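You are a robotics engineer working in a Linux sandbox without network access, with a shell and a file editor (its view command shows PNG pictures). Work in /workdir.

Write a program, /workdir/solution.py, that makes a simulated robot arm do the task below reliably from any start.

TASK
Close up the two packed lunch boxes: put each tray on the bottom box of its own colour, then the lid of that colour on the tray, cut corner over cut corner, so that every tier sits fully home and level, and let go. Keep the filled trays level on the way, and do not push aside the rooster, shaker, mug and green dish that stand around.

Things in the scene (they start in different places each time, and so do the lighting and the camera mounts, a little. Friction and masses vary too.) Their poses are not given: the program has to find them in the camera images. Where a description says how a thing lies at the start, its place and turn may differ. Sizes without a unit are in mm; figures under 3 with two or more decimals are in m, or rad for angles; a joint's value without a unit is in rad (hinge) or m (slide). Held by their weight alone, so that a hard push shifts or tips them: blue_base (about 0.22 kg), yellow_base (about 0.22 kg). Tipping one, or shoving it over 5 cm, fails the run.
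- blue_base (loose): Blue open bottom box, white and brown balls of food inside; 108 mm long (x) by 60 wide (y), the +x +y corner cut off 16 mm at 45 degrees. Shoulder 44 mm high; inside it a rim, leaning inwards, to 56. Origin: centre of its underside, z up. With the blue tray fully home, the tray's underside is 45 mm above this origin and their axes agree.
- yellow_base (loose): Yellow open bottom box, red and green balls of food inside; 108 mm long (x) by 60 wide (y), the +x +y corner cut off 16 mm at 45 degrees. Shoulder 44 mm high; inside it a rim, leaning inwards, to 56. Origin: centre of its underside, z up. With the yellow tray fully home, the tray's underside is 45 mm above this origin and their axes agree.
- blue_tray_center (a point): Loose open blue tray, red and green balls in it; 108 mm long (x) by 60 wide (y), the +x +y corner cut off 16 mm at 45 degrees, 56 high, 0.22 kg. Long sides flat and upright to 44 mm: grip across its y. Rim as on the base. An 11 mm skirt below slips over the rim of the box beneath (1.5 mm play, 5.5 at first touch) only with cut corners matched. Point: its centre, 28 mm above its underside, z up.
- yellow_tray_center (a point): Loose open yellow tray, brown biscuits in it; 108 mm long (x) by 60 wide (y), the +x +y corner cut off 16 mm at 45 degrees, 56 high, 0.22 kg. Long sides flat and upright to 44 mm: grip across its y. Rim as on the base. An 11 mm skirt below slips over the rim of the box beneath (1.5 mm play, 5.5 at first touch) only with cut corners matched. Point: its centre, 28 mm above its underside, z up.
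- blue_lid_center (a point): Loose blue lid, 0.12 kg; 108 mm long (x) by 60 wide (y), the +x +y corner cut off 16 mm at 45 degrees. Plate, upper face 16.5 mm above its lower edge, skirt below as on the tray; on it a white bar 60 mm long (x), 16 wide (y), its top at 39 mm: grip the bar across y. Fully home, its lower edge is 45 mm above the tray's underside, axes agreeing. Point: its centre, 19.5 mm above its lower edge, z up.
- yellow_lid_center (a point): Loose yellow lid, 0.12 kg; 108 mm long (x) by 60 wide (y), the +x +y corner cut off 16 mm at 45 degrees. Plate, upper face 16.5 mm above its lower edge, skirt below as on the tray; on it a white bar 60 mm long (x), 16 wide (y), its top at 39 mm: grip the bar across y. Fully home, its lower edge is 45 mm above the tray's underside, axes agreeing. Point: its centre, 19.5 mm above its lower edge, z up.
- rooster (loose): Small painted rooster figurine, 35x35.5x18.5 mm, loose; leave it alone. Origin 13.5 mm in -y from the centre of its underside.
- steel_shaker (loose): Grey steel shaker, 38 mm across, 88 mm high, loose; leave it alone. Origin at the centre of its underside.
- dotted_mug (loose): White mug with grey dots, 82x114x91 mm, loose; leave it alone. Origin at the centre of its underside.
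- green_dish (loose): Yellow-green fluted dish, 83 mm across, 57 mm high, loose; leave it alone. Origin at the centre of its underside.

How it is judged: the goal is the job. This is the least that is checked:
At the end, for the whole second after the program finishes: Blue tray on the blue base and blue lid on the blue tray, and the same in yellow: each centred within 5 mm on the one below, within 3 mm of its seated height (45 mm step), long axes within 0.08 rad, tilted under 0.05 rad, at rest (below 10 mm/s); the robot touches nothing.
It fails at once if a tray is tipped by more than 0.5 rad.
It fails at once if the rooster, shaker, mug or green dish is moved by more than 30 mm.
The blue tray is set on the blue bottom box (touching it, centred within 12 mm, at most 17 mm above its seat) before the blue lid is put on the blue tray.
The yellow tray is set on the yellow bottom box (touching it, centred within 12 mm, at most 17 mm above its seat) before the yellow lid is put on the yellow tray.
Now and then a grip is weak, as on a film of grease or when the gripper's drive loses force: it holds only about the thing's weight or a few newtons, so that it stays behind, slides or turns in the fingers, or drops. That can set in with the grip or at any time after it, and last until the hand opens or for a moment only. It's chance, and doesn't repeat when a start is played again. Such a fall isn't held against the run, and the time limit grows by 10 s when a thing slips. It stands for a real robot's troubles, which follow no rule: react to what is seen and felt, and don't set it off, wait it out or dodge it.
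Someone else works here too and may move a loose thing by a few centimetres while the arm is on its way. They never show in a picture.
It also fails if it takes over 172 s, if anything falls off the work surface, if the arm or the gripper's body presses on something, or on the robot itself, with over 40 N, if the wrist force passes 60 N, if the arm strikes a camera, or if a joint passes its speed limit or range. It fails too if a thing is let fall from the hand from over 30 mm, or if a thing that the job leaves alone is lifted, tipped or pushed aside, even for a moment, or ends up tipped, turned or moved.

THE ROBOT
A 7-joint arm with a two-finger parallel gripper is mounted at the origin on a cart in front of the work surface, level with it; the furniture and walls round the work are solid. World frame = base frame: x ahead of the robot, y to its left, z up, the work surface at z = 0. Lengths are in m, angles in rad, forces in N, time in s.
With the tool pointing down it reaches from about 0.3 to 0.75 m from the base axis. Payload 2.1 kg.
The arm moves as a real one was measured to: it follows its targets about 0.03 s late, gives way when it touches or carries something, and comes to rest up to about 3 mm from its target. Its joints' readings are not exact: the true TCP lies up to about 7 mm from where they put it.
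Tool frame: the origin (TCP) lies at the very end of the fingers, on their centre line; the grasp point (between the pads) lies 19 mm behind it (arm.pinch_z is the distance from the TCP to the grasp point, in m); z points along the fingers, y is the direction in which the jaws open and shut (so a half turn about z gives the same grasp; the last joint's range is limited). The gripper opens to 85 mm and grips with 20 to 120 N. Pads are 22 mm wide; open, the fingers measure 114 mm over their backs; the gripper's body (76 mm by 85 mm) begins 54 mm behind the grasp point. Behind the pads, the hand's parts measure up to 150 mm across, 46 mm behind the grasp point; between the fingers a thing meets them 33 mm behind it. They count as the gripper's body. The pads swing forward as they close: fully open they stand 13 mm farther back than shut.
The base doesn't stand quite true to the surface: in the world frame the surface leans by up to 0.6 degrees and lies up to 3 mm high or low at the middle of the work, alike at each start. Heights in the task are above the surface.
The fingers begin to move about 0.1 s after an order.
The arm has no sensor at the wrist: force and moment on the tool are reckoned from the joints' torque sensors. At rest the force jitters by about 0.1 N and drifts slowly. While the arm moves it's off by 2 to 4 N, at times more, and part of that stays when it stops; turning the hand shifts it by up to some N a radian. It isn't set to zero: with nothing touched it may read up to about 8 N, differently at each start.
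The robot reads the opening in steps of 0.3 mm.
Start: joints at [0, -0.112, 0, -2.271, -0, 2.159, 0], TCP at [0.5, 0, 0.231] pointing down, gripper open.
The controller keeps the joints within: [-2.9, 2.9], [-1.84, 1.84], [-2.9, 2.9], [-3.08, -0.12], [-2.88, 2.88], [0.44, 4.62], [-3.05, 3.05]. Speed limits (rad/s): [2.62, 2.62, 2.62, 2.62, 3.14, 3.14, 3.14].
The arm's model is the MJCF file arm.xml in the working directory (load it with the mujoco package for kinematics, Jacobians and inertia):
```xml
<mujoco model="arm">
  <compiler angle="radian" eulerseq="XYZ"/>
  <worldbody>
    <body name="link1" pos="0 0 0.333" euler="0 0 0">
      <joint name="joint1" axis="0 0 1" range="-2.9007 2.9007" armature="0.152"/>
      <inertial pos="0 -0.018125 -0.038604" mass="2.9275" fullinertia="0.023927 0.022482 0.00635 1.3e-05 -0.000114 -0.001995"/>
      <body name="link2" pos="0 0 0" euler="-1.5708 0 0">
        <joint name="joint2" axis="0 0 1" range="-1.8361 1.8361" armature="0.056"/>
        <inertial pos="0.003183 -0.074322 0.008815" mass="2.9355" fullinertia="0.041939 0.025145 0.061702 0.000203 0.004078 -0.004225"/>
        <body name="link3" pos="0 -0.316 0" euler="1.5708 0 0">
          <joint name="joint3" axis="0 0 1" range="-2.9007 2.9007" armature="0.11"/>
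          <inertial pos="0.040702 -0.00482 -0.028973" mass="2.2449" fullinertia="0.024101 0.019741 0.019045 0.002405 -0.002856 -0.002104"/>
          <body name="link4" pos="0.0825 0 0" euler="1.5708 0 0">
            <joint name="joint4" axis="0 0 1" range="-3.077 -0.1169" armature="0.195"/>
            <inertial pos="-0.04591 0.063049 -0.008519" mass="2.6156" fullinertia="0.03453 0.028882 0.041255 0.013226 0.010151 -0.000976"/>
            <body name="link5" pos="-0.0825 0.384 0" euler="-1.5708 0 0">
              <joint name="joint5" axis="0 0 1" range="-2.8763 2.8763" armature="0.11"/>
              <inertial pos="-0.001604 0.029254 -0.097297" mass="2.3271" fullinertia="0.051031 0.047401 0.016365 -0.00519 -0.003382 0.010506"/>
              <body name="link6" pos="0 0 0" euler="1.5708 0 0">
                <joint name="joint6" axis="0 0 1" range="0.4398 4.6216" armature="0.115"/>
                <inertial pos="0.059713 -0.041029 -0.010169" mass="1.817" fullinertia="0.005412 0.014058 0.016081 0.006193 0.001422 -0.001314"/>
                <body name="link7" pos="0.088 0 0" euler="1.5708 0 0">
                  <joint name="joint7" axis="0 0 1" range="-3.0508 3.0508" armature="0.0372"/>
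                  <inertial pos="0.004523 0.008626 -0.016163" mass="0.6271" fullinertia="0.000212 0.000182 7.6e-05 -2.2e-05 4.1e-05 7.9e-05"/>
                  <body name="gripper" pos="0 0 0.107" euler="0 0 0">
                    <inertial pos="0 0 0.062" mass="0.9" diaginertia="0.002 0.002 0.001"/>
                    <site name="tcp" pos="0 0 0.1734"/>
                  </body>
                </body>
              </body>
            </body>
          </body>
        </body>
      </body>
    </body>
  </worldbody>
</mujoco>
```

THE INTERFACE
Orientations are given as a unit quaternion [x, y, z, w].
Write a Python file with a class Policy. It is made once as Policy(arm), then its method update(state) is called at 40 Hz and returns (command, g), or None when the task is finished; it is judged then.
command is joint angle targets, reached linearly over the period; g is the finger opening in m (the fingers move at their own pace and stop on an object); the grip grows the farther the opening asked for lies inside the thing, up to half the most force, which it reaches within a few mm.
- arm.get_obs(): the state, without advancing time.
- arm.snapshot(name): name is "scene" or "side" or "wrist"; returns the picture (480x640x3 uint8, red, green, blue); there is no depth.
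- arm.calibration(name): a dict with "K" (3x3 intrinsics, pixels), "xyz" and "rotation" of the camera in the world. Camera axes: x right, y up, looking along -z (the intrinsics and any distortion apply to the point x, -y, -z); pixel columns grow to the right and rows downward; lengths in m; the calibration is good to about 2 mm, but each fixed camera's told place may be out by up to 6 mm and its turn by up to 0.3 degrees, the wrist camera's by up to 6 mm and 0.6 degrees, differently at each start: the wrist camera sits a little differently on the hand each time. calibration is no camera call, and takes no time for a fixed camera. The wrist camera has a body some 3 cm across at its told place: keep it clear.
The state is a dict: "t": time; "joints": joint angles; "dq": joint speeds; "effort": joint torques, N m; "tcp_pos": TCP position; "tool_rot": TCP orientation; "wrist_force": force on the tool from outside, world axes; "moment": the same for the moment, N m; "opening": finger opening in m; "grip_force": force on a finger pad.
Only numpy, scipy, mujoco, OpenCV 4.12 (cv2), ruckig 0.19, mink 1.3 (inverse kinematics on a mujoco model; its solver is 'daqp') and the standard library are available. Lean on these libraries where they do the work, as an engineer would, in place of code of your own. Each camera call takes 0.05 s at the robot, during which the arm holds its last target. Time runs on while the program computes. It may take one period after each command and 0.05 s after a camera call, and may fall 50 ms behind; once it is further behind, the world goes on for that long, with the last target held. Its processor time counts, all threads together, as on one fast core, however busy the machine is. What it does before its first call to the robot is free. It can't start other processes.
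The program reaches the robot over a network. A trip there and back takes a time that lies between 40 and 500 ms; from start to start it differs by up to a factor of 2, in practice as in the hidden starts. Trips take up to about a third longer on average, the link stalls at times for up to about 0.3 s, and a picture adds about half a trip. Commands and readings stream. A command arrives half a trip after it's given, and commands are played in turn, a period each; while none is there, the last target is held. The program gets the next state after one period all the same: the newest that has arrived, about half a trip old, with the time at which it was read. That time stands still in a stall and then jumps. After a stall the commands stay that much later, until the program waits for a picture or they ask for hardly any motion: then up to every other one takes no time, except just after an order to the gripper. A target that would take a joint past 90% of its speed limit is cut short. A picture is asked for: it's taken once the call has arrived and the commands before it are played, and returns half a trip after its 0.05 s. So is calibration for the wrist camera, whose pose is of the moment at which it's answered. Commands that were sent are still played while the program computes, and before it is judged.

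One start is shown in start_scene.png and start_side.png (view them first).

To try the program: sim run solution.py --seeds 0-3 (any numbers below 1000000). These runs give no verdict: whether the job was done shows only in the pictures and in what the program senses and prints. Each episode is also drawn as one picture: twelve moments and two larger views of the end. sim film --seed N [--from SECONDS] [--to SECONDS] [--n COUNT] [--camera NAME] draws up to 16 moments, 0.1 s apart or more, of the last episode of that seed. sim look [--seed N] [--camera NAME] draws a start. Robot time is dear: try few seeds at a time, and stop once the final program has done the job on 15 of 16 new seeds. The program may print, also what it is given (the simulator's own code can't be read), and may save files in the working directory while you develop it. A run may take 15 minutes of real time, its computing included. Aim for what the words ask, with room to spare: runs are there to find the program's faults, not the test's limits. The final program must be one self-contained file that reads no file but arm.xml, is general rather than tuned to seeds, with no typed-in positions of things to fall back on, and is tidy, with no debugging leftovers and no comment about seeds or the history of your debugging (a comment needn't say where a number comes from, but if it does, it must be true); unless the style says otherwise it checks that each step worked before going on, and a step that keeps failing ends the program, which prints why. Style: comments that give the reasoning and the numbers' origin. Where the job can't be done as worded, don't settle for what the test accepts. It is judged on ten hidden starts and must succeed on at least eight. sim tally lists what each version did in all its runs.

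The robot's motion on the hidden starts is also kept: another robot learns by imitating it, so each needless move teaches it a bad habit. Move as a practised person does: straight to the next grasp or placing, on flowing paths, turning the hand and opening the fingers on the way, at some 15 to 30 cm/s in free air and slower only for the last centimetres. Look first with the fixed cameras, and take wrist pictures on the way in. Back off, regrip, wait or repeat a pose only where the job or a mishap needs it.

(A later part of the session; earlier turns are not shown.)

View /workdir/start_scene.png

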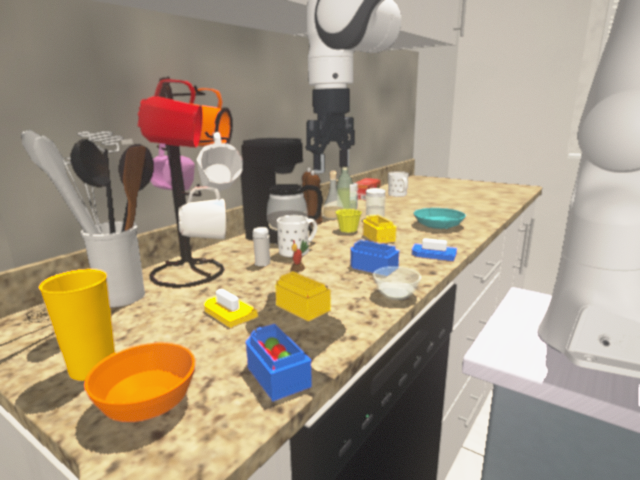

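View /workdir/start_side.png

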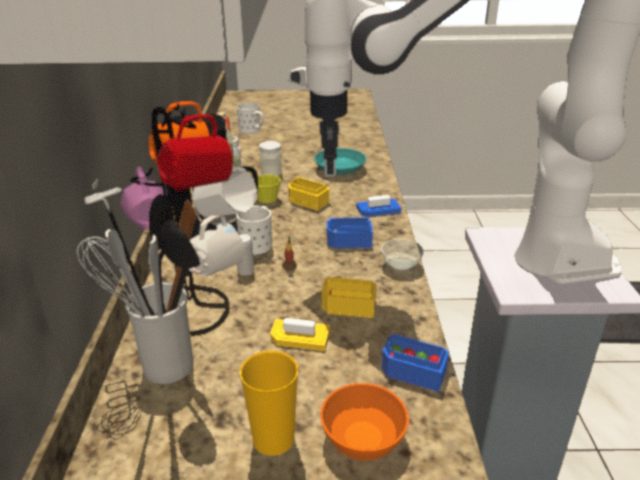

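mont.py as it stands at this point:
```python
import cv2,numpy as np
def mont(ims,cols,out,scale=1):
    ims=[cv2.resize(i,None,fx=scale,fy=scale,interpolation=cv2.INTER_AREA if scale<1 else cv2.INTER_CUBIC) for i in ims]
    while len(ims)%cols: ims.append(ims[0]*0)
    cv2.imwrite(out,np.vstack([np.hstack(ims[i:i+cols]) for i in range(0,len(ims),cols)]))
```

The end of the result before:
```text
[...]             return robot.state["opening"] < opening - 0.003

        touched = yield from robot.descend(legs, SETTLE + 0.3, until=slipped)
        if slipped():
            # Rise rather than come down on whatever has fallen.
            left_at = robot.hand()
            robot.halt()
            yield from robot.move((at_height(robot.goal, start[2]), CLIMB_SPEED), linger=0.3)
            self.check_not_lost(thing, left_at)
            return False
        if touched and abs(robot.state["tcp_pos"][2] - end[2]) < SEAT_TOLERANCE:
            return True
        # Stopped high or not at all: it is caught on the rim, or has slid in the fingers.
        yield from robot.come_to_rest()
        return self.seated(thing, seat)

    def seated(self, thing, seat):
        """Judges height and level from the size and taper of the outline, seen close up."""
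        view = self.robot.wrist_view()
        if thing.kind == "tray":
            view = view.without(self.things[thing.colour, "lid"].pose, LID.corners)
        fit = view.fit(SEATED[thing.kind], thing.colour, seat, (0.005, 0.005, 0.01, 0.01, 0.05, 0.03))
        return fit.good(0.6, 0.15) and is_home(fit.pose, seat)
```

```bash
cd /workdir && md5sum solution.py && sim run solution.py --seeds 100-105
```

```text
8d01c0c37a10cc5ef9818854402a2d27  solution.py
seed 100: ran (41.36 s, 1.43 s of it while the program computed)
  peaks (forces smoothed over 0.04 s; joint_speed as a share of its limit): {'wrist_N': 13.88, 'joint_speed': 0.52}
  printed:
    Both lunch boxes are closed.
seed 101: ran (48.78 s, 1.25 s of it while the program computed)
  peaks (forces smoothed over 0.04 s; joint_speed as a share of its limit): {'wrist_N': 12.01, 'joint_speed': 0.34}
  printed:
    yellow tray: slipped out of the fingers
    Both lunch boxes are closed.
seed 102: ran (41.57 s, 1.57 s of it while the program computed)
  peaks (forces smoothed over 0.04 s; joint_speed as a share of its limit): {'wrist_N': 11.55, 'joint_speed': 0.44}; upsets: ['blue_tray was moved 26 mm at 12.9 s']
  printed:
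    Both lunch boxes are closed.
seed 103: ran (45.18 s, 1.34 s of it while the program computed)
  peaks (forces smoothed over 0.04 s; joint_speed as a share of its limit): {'wrist_N': 12.81, 'joint_speed': 0.4}; upsets: ['blue_tray was moved 18 mm at 3.6 s']
  printed:
    Both lunch boxes are closed.
seed 104: ran (43.8 s, 1.62 s of it while the program computed)
  peaks (forces smoothed over 0.04 s; joint_speed as a share of its limit): {'wrist_N': 14.94, 'joint_speed': 0.39}
  printed:
    Both lunch boxes are closed.
seed 105: ran (47.35 s, 1.58 s of it while the program computed)
  peaks (forces smoothed over 0.04 s; joint_speed as a share of its limit): {'wrist_N': 11.59, 'joint_speed': 0.44}; upsets: ['blue_tray was moved 29 mm at 4.0 s']
  printed:
    Both lunch boxes are closed.
seed 100 drawn, picture: /workdir/pics/film_47_100.png
seed 101 drawn, picture: /workdir/pics/film_47_101.png
seed 102 drawn, picture: /workdir/pics/film_47_102.png
seed 103 drawn, picture: /workdir/pics/film_47_103.png
seed 104 drawn, picture: /workdir/pics/film_47_104.png
seed 105 drawn, picture: /workdir/pics/film_47_105.png
6 run
```

```bash
cd /workdir && cat > ends.py <<'E'
import sys,glob,cv2,numpy as np
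from mont import mont
ims=[]
for s in sys.argv[1:]:
    f=sorted(glob.glob(f'pics/film_*_{s}.png'))[-1]; im=cv2.imread(f)
    w=cv2.resize(im[675:,:600],(480,360)); side=cv2.resize(im[800:1010,790:1070],(480,360),interpolation=cv2.INTER_CUBIC)
    o=np.hstack([w,side]); cv2.putText(o,s,(490,30),0,1,(0,0,255),2); ims.append(o)
mont(ims,2,'m1.png',1)
E
python ends.py 100 101 102 103 104 105; sim tally | tail -1
```

View /workdir/m1.png

```text
version 16, solution.py as it stands: 6 runs, on seeds 100-105; peak wrist force 15 N, highest fall 55 mm, largest shift of a thing to be left alone 0 mm
```

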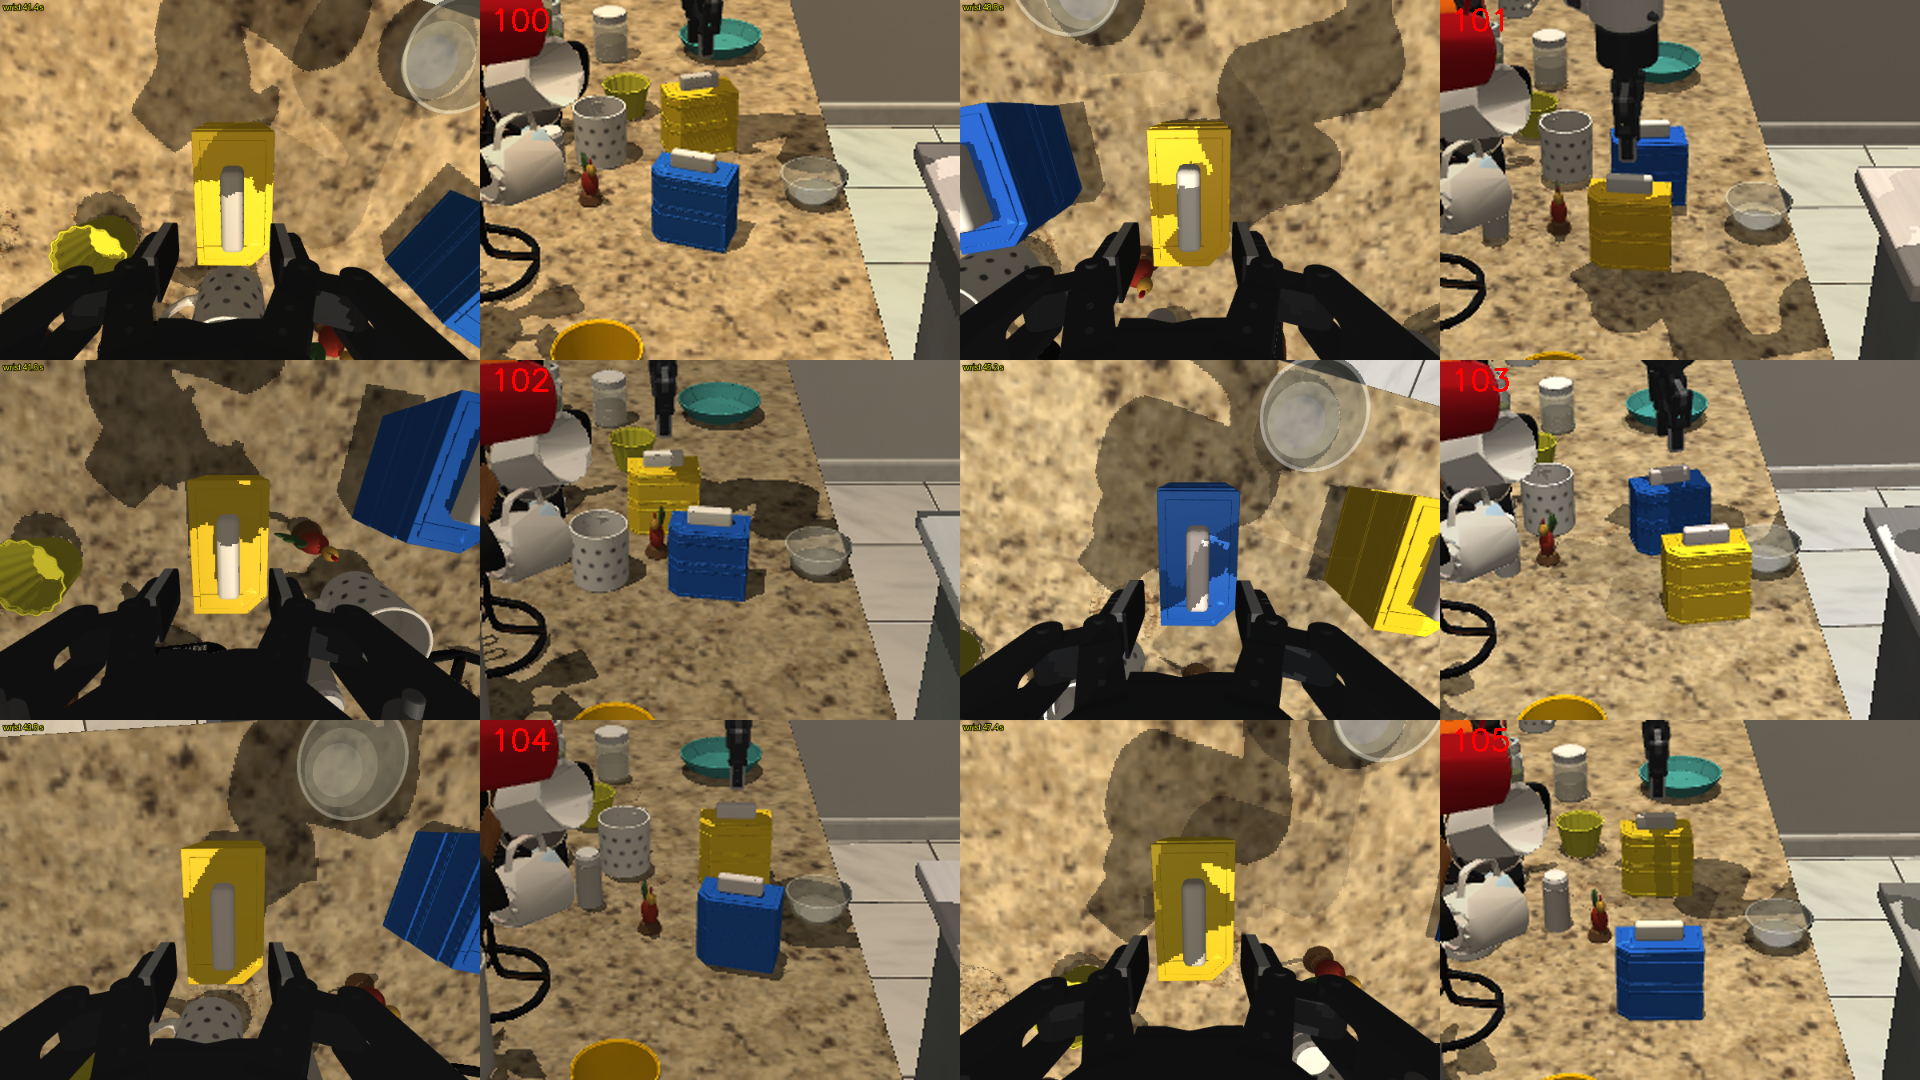

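View /workdir/pics/film_47_101.png

```bash
cd /workdir && sim run solution.py --seeds 106-110; python ends.py 106 107 108 109 110; sim tally | tail -1
```

View /workdir/m1.png

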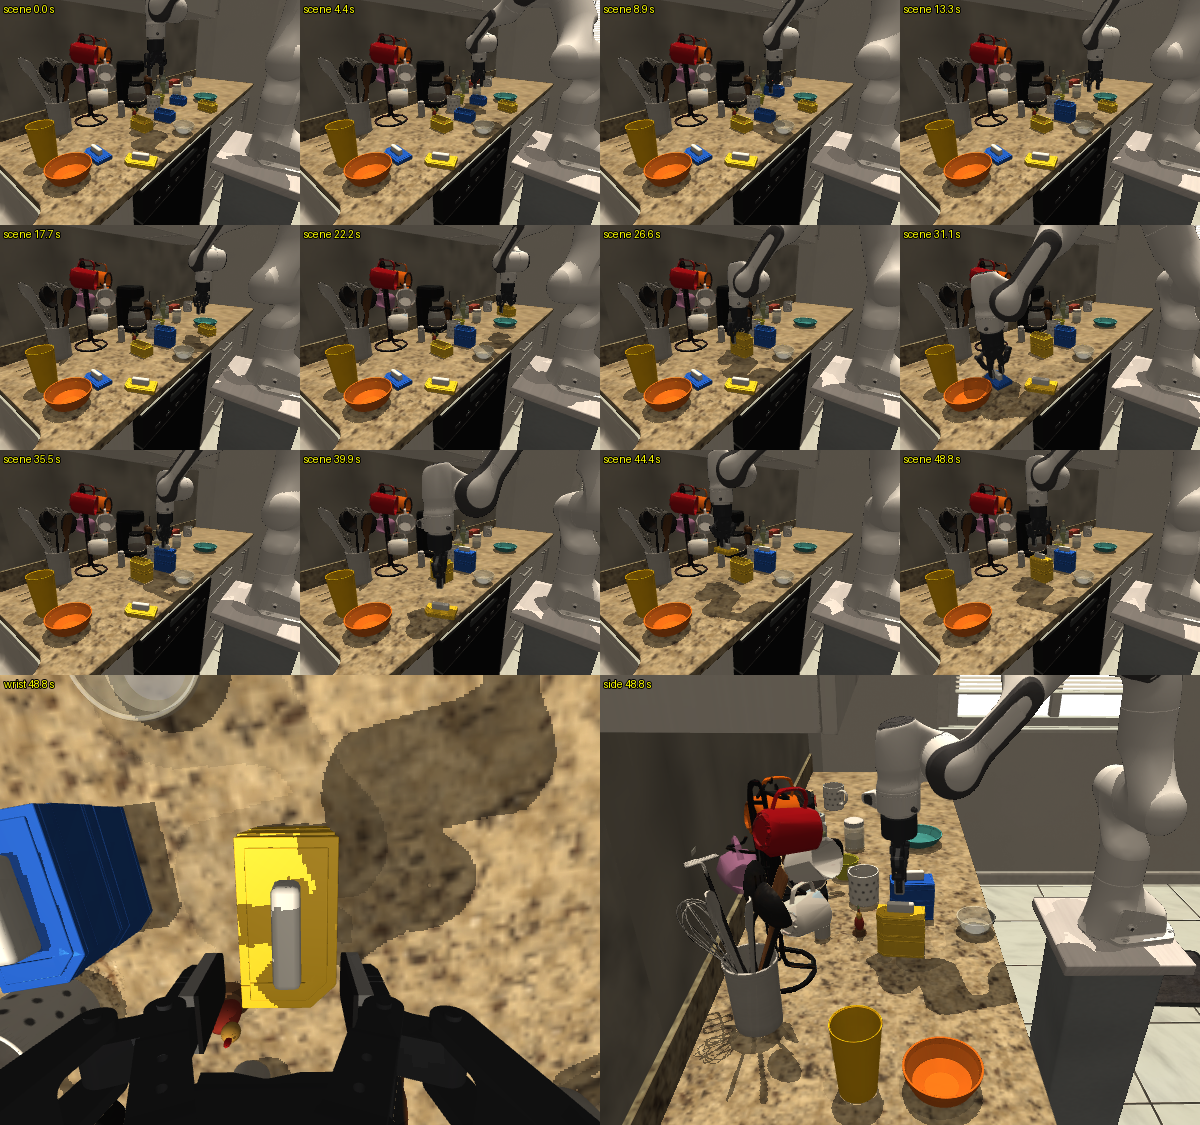

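```text
seed 106: ran (47.48 s, 1.47 s of it while the program computed)
  peaks (forces smoothed over 0.04 s; joint_speed as a share of its limit): {'wrist_N': 15.02, 'joint_speed': 0.28}
  printed:
    Both lunch boxes are closed.
seed 107: ran (48.02 s, 1.66 s of it while the program computed)
  peaks (forces smoothed over 0.04 s; joint_speed as a share of its limit): {'wrist_N': 14.59, 'joint_speed': 0.41}
  printed:
    Both lunch boxes are closed.
seed 108: ran (42.5 s, 1.02 s of it while the program computed)
  peaks (forces smoothed over 0.04 s; joint_speed as a share of its limit): {'wrist_N': 11.87, 'joint_speed': 0.32}; upsets: ['blue_tray was moved 27 mm at 2.7 s']
  printed:
    Both lunch boxes are closed.
seed 109: ran (44.27 s, 1.53 s of it while the program computed)
  peaks (forces smoothed over 0.04 s; joint_speed as a share of its limit): {'wrist_N': 13.68, 'joint_speed': 0.35}
  printed:
    Both lunch boxes are closed.
seed 110: ran (46.78 s, 1.71 s of it while the program computed)
  peaks (forces smoothed over 0.04 s; joint_speed as a share of its limit): {'wrist_N': 13.02, 'joint_speed': 0.52}
  printed:
    Both lunch boxes are closed.
seed 106 drawn, picture: /workdir/pics/film_52_106.png
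seed 107 drawn, picture: /workdir/pics/film_52_107.png
seed 108 drawn, picture: /workdir/pics/film_52_108.png
seed 109 drawn, picture: /workdir/pics/film_52_109.png
seed 110 drawn, picture: /workdir/pics/film_52_110.png
5 run
version 16, solution.py as it stands: 11 runs, on seeds 100-110; peak wrist force 15 N, highest fall 55 mm, largest shift of a thing to be left alone 0 mm
```

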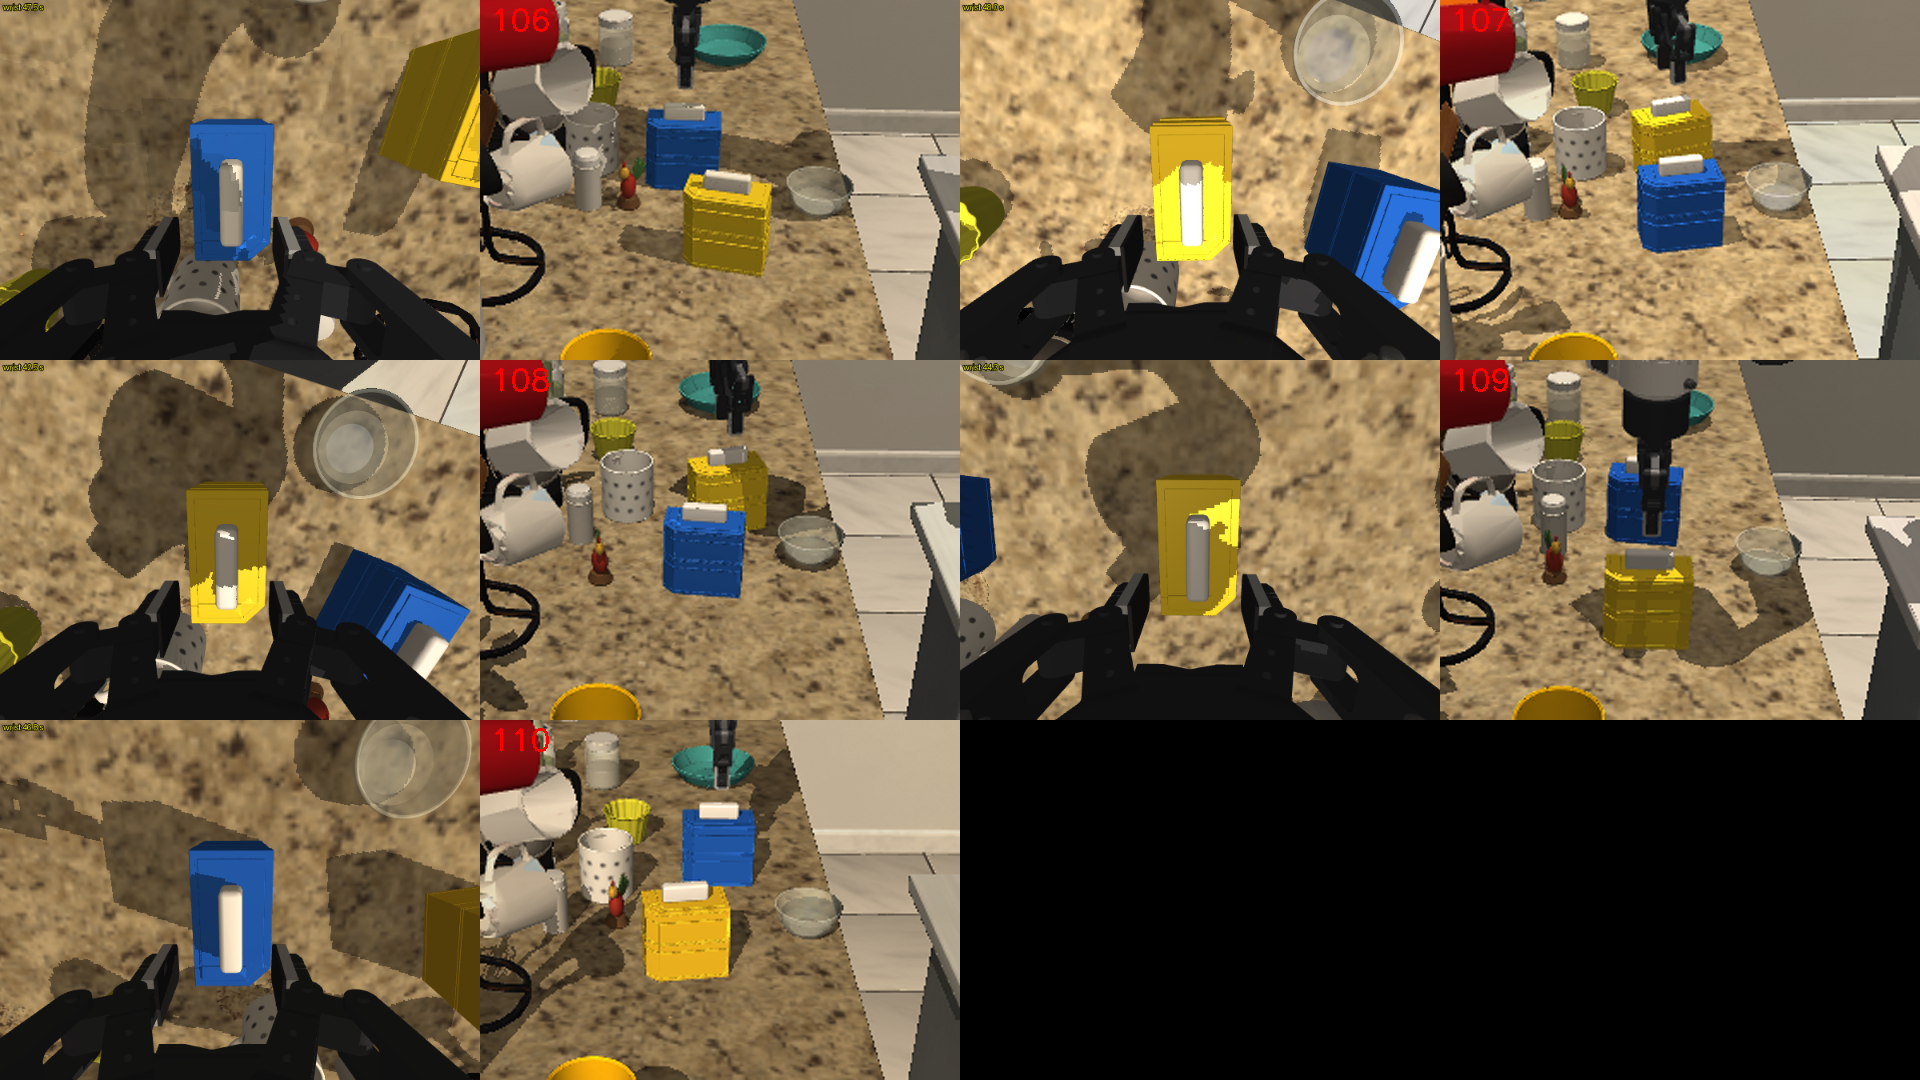

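```bash
cd /workdir && o=$(sim film --seed 101 --from 15.9 --to 17.4 --n 16 --camera wrist); echo $o; cp $(echo "$o" | grep -o '[^ ]*\.png') m2.png; sim run solution.py --seeds 111-115; python ends.py 111 112 113 114 115; sim tally | tail -1
```

View /workdir/m2.png

View /workdir/m1.png

```text
picture: /workdir/pics/part_2_101.png
seed 111: ran (44.07 s, 1.45 s of it while the program computed)
  peaks (forces smoothed over 0.04 s; joint_speed as a share of its limit): {'wrist_N': 11.89, 'joint_speed': 0.33}
  printed:
    Both lunch boxes are closed.
seed 112: ran (43.21 s, 1.68 s of it while the program computed)
  peaks (forces smoothed over 0.04 s; joint_speed as a share of its limit): {'wrist_N': 14.22, 'joint_speed': 0.59}
  printed:
    Both lunch boxes are closed.
seed 113: ran (43.86 s, 1.55 s of it while the program computed)
  peaks (forces smoothed over 0.04 s; joint_speed as a share of its limit): {'wrist_N': 11.96, 'joint_speed': 0.35}
  printed:
    Both lunch boxes are closed.
seed 114: ran (44.32 s, 1.5 s of it while the program computed)
  peaks (forces smoothed over 0.04 s; joint_speed as a share of its limit): {'wrist_N': 12.18, 'joint_speed': 0.47}
  printed:
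    Both lunch boxes are closed.
seed 115: ran (43.74 s, 1.53 s of it while the program computed)
  peaks (forces smoothed over 0.04 s; joint_speed as a share of its limit): {'wrist_N': 12.69, 'joint_speed': 0.34}
  printed:
    Both lunch boxes are closed.
seed 111 drawn, picture: /workdir/pics/film_57_111.png
seed 112 drawn, picture: /workdir/pics/film_57_112.png
seed 113 drawn, picture: /workdir/pics/film_57_113.png
seed 114 drawn, picture: /workdir/pics/film_57_114.png
seed 115 drawn, picture: /workdir/pics/film_57_115.png
5 run
version 16, solution.py as it stands: 16 runs, on seeds 100-115; peak wrist force 15 N, highest fall 55 mm, largest shift of a thing to be left alone 0 mm
```

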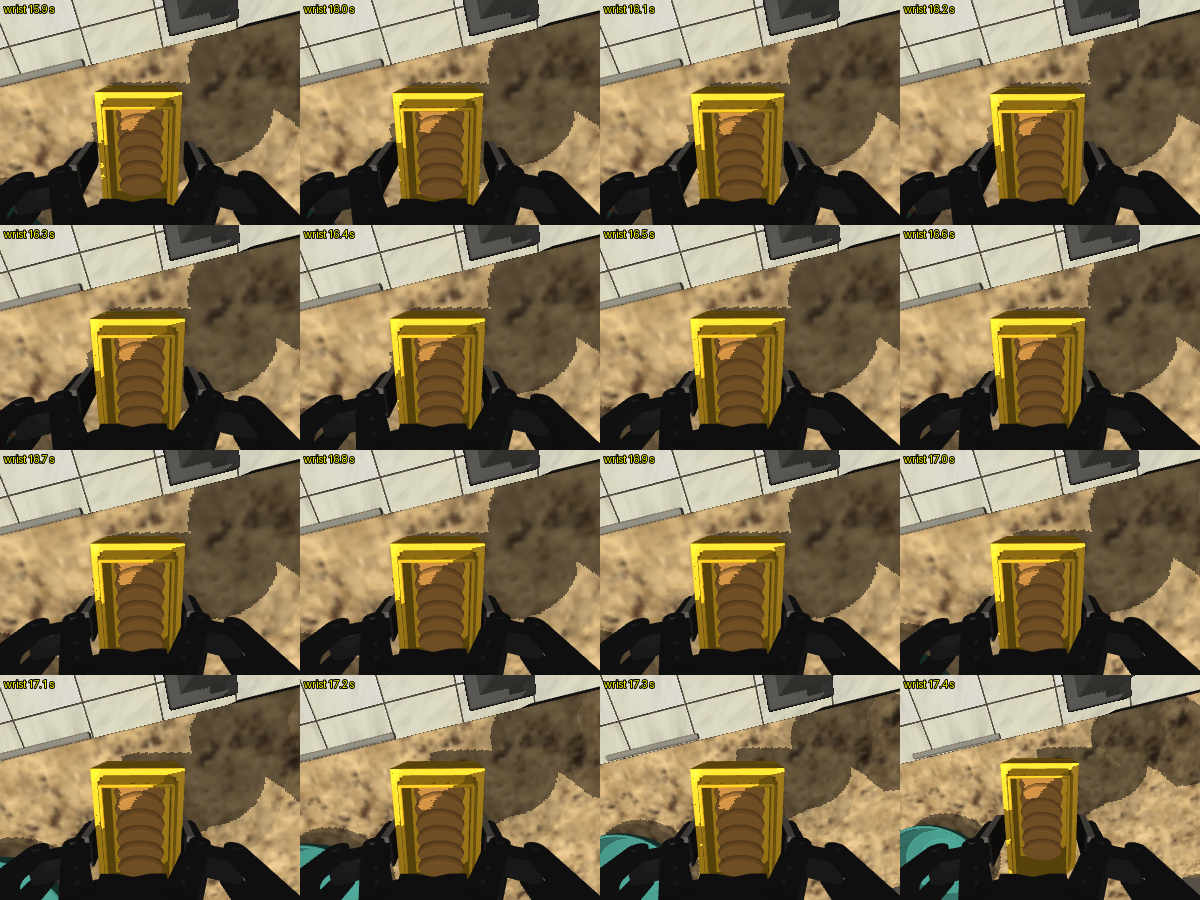

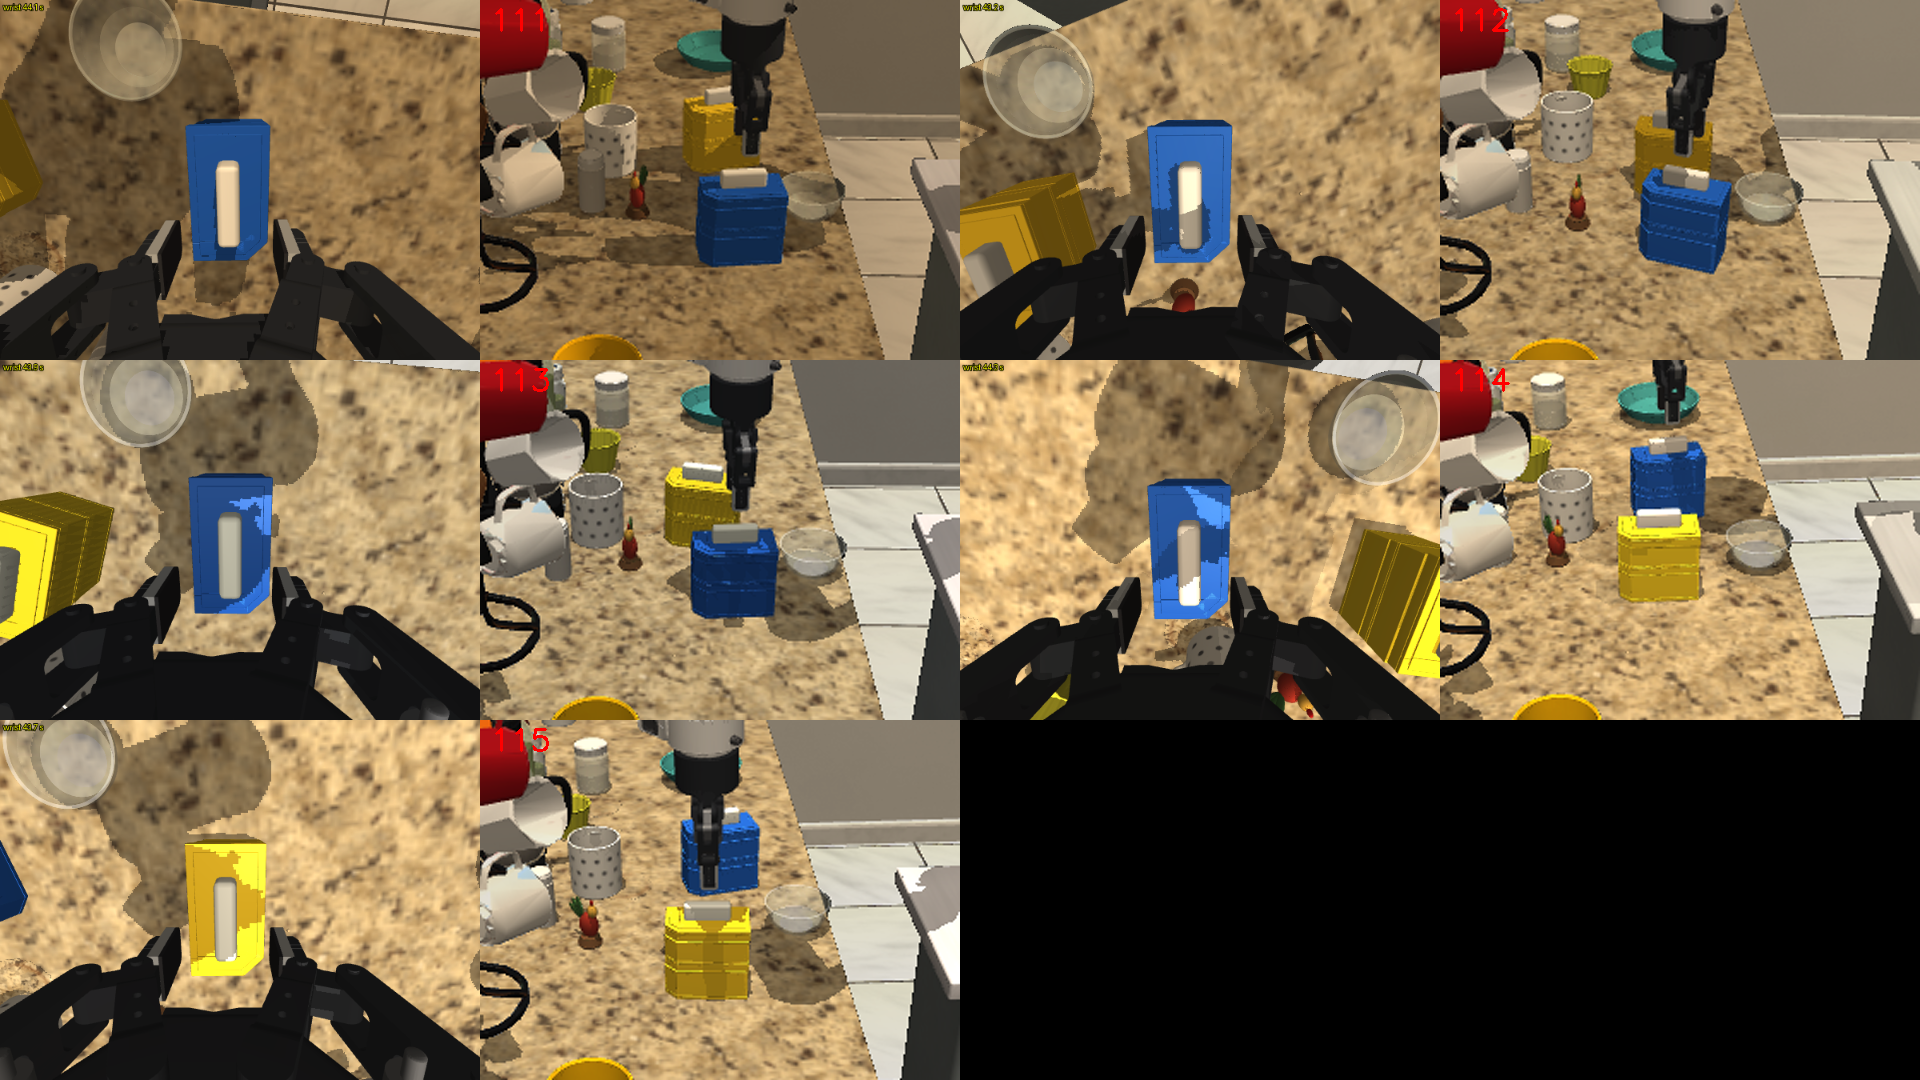

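```bash
cd /workdir && md5sum solution.py; python -m pyflakes solution.py; grep -nE "open\(|pickle|seed|from_xml|print\(" solution.py; wc -l solution.py; sim tally
```

```text
8d01c0c37a10cc5ef9818854402a2d27  solution.py
461:        model = mujoco.MjModel.from_xml_path("arm.xml")
591:            print("Both lunch boxes are closed.")
594:            print(f"Stopped: {why}.")
658:                print(f"{thing.name}: {mishap}")
767:            print(f"{thing.name}: did not slip home, lining up again")
858 solution.py
versions 1-4: 18 runs
version 5, dev.py: 4 runs, on seeds 2-5; peak wrist force 53 N, highest fall 0 mm, largest shift of a thing to be left alone 0 mm
version 6, dev.py: 2 runs, on seeds 2-3; peak wrist force 12 N, highest fall 0 mm, largest shift of a thing to be left alone 0 mm
version 7, dev.py: 6 runs, on seeds 4-9; peak wrist force 12 N, highest fall 0 mm, largest shift of a thing to be left alone 0 mm
version 8, drop.py: 1 runs, on seeds 7; peak wrist force 15 N, highest fall 62 mm, largest shift of a thing to be left alone 3 mm
version 9, drop.py: 1 runs, on seeds 10; peak wrist force 25 N, highest fall 95 mm, largest shift of a thing to be left alone 0 mm
version 10, drop.py: 1 runs, on seeds 11; peak wrist force 34 N, highest fall 64 mm, largest shift of a thing to be left alone 0 mm
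version 11, dev.py: 3 runs, on seeds 23,29,61; peak wrist force 14 N, highest fall 0 mm, largest shift of a thing to be left alone 0 mm
version 12, dev.py: 1 runs, on seeds 61; peak wrist force 11 N, highest fall 0 mm, largest shift of a thing to be left alone 0 mm
version 13, high.py: 1 runs, on seeds 26; peak wrist force 11 N, highest fall 0 mm, largest shift of a thing to be left alone 0 mm
version 14, drop.py: 1 runs, on seeds 10; peak wrist force 13 N, highest fall 95 mm, largest shift of a thing to be left alone 0 mm
version 15, dev.py: 2 runs, on seeds 53,67; peak wrist force 14 N, highest fall 115 mm, largest shift of a thing to be left alone 0 mm
version 16, solution.py as it stands: 16 runs, on seeds 100-115; peak wrist force 15 N, highest fall 55 mm, largest shift of a thing to be left alone 0 mm
```

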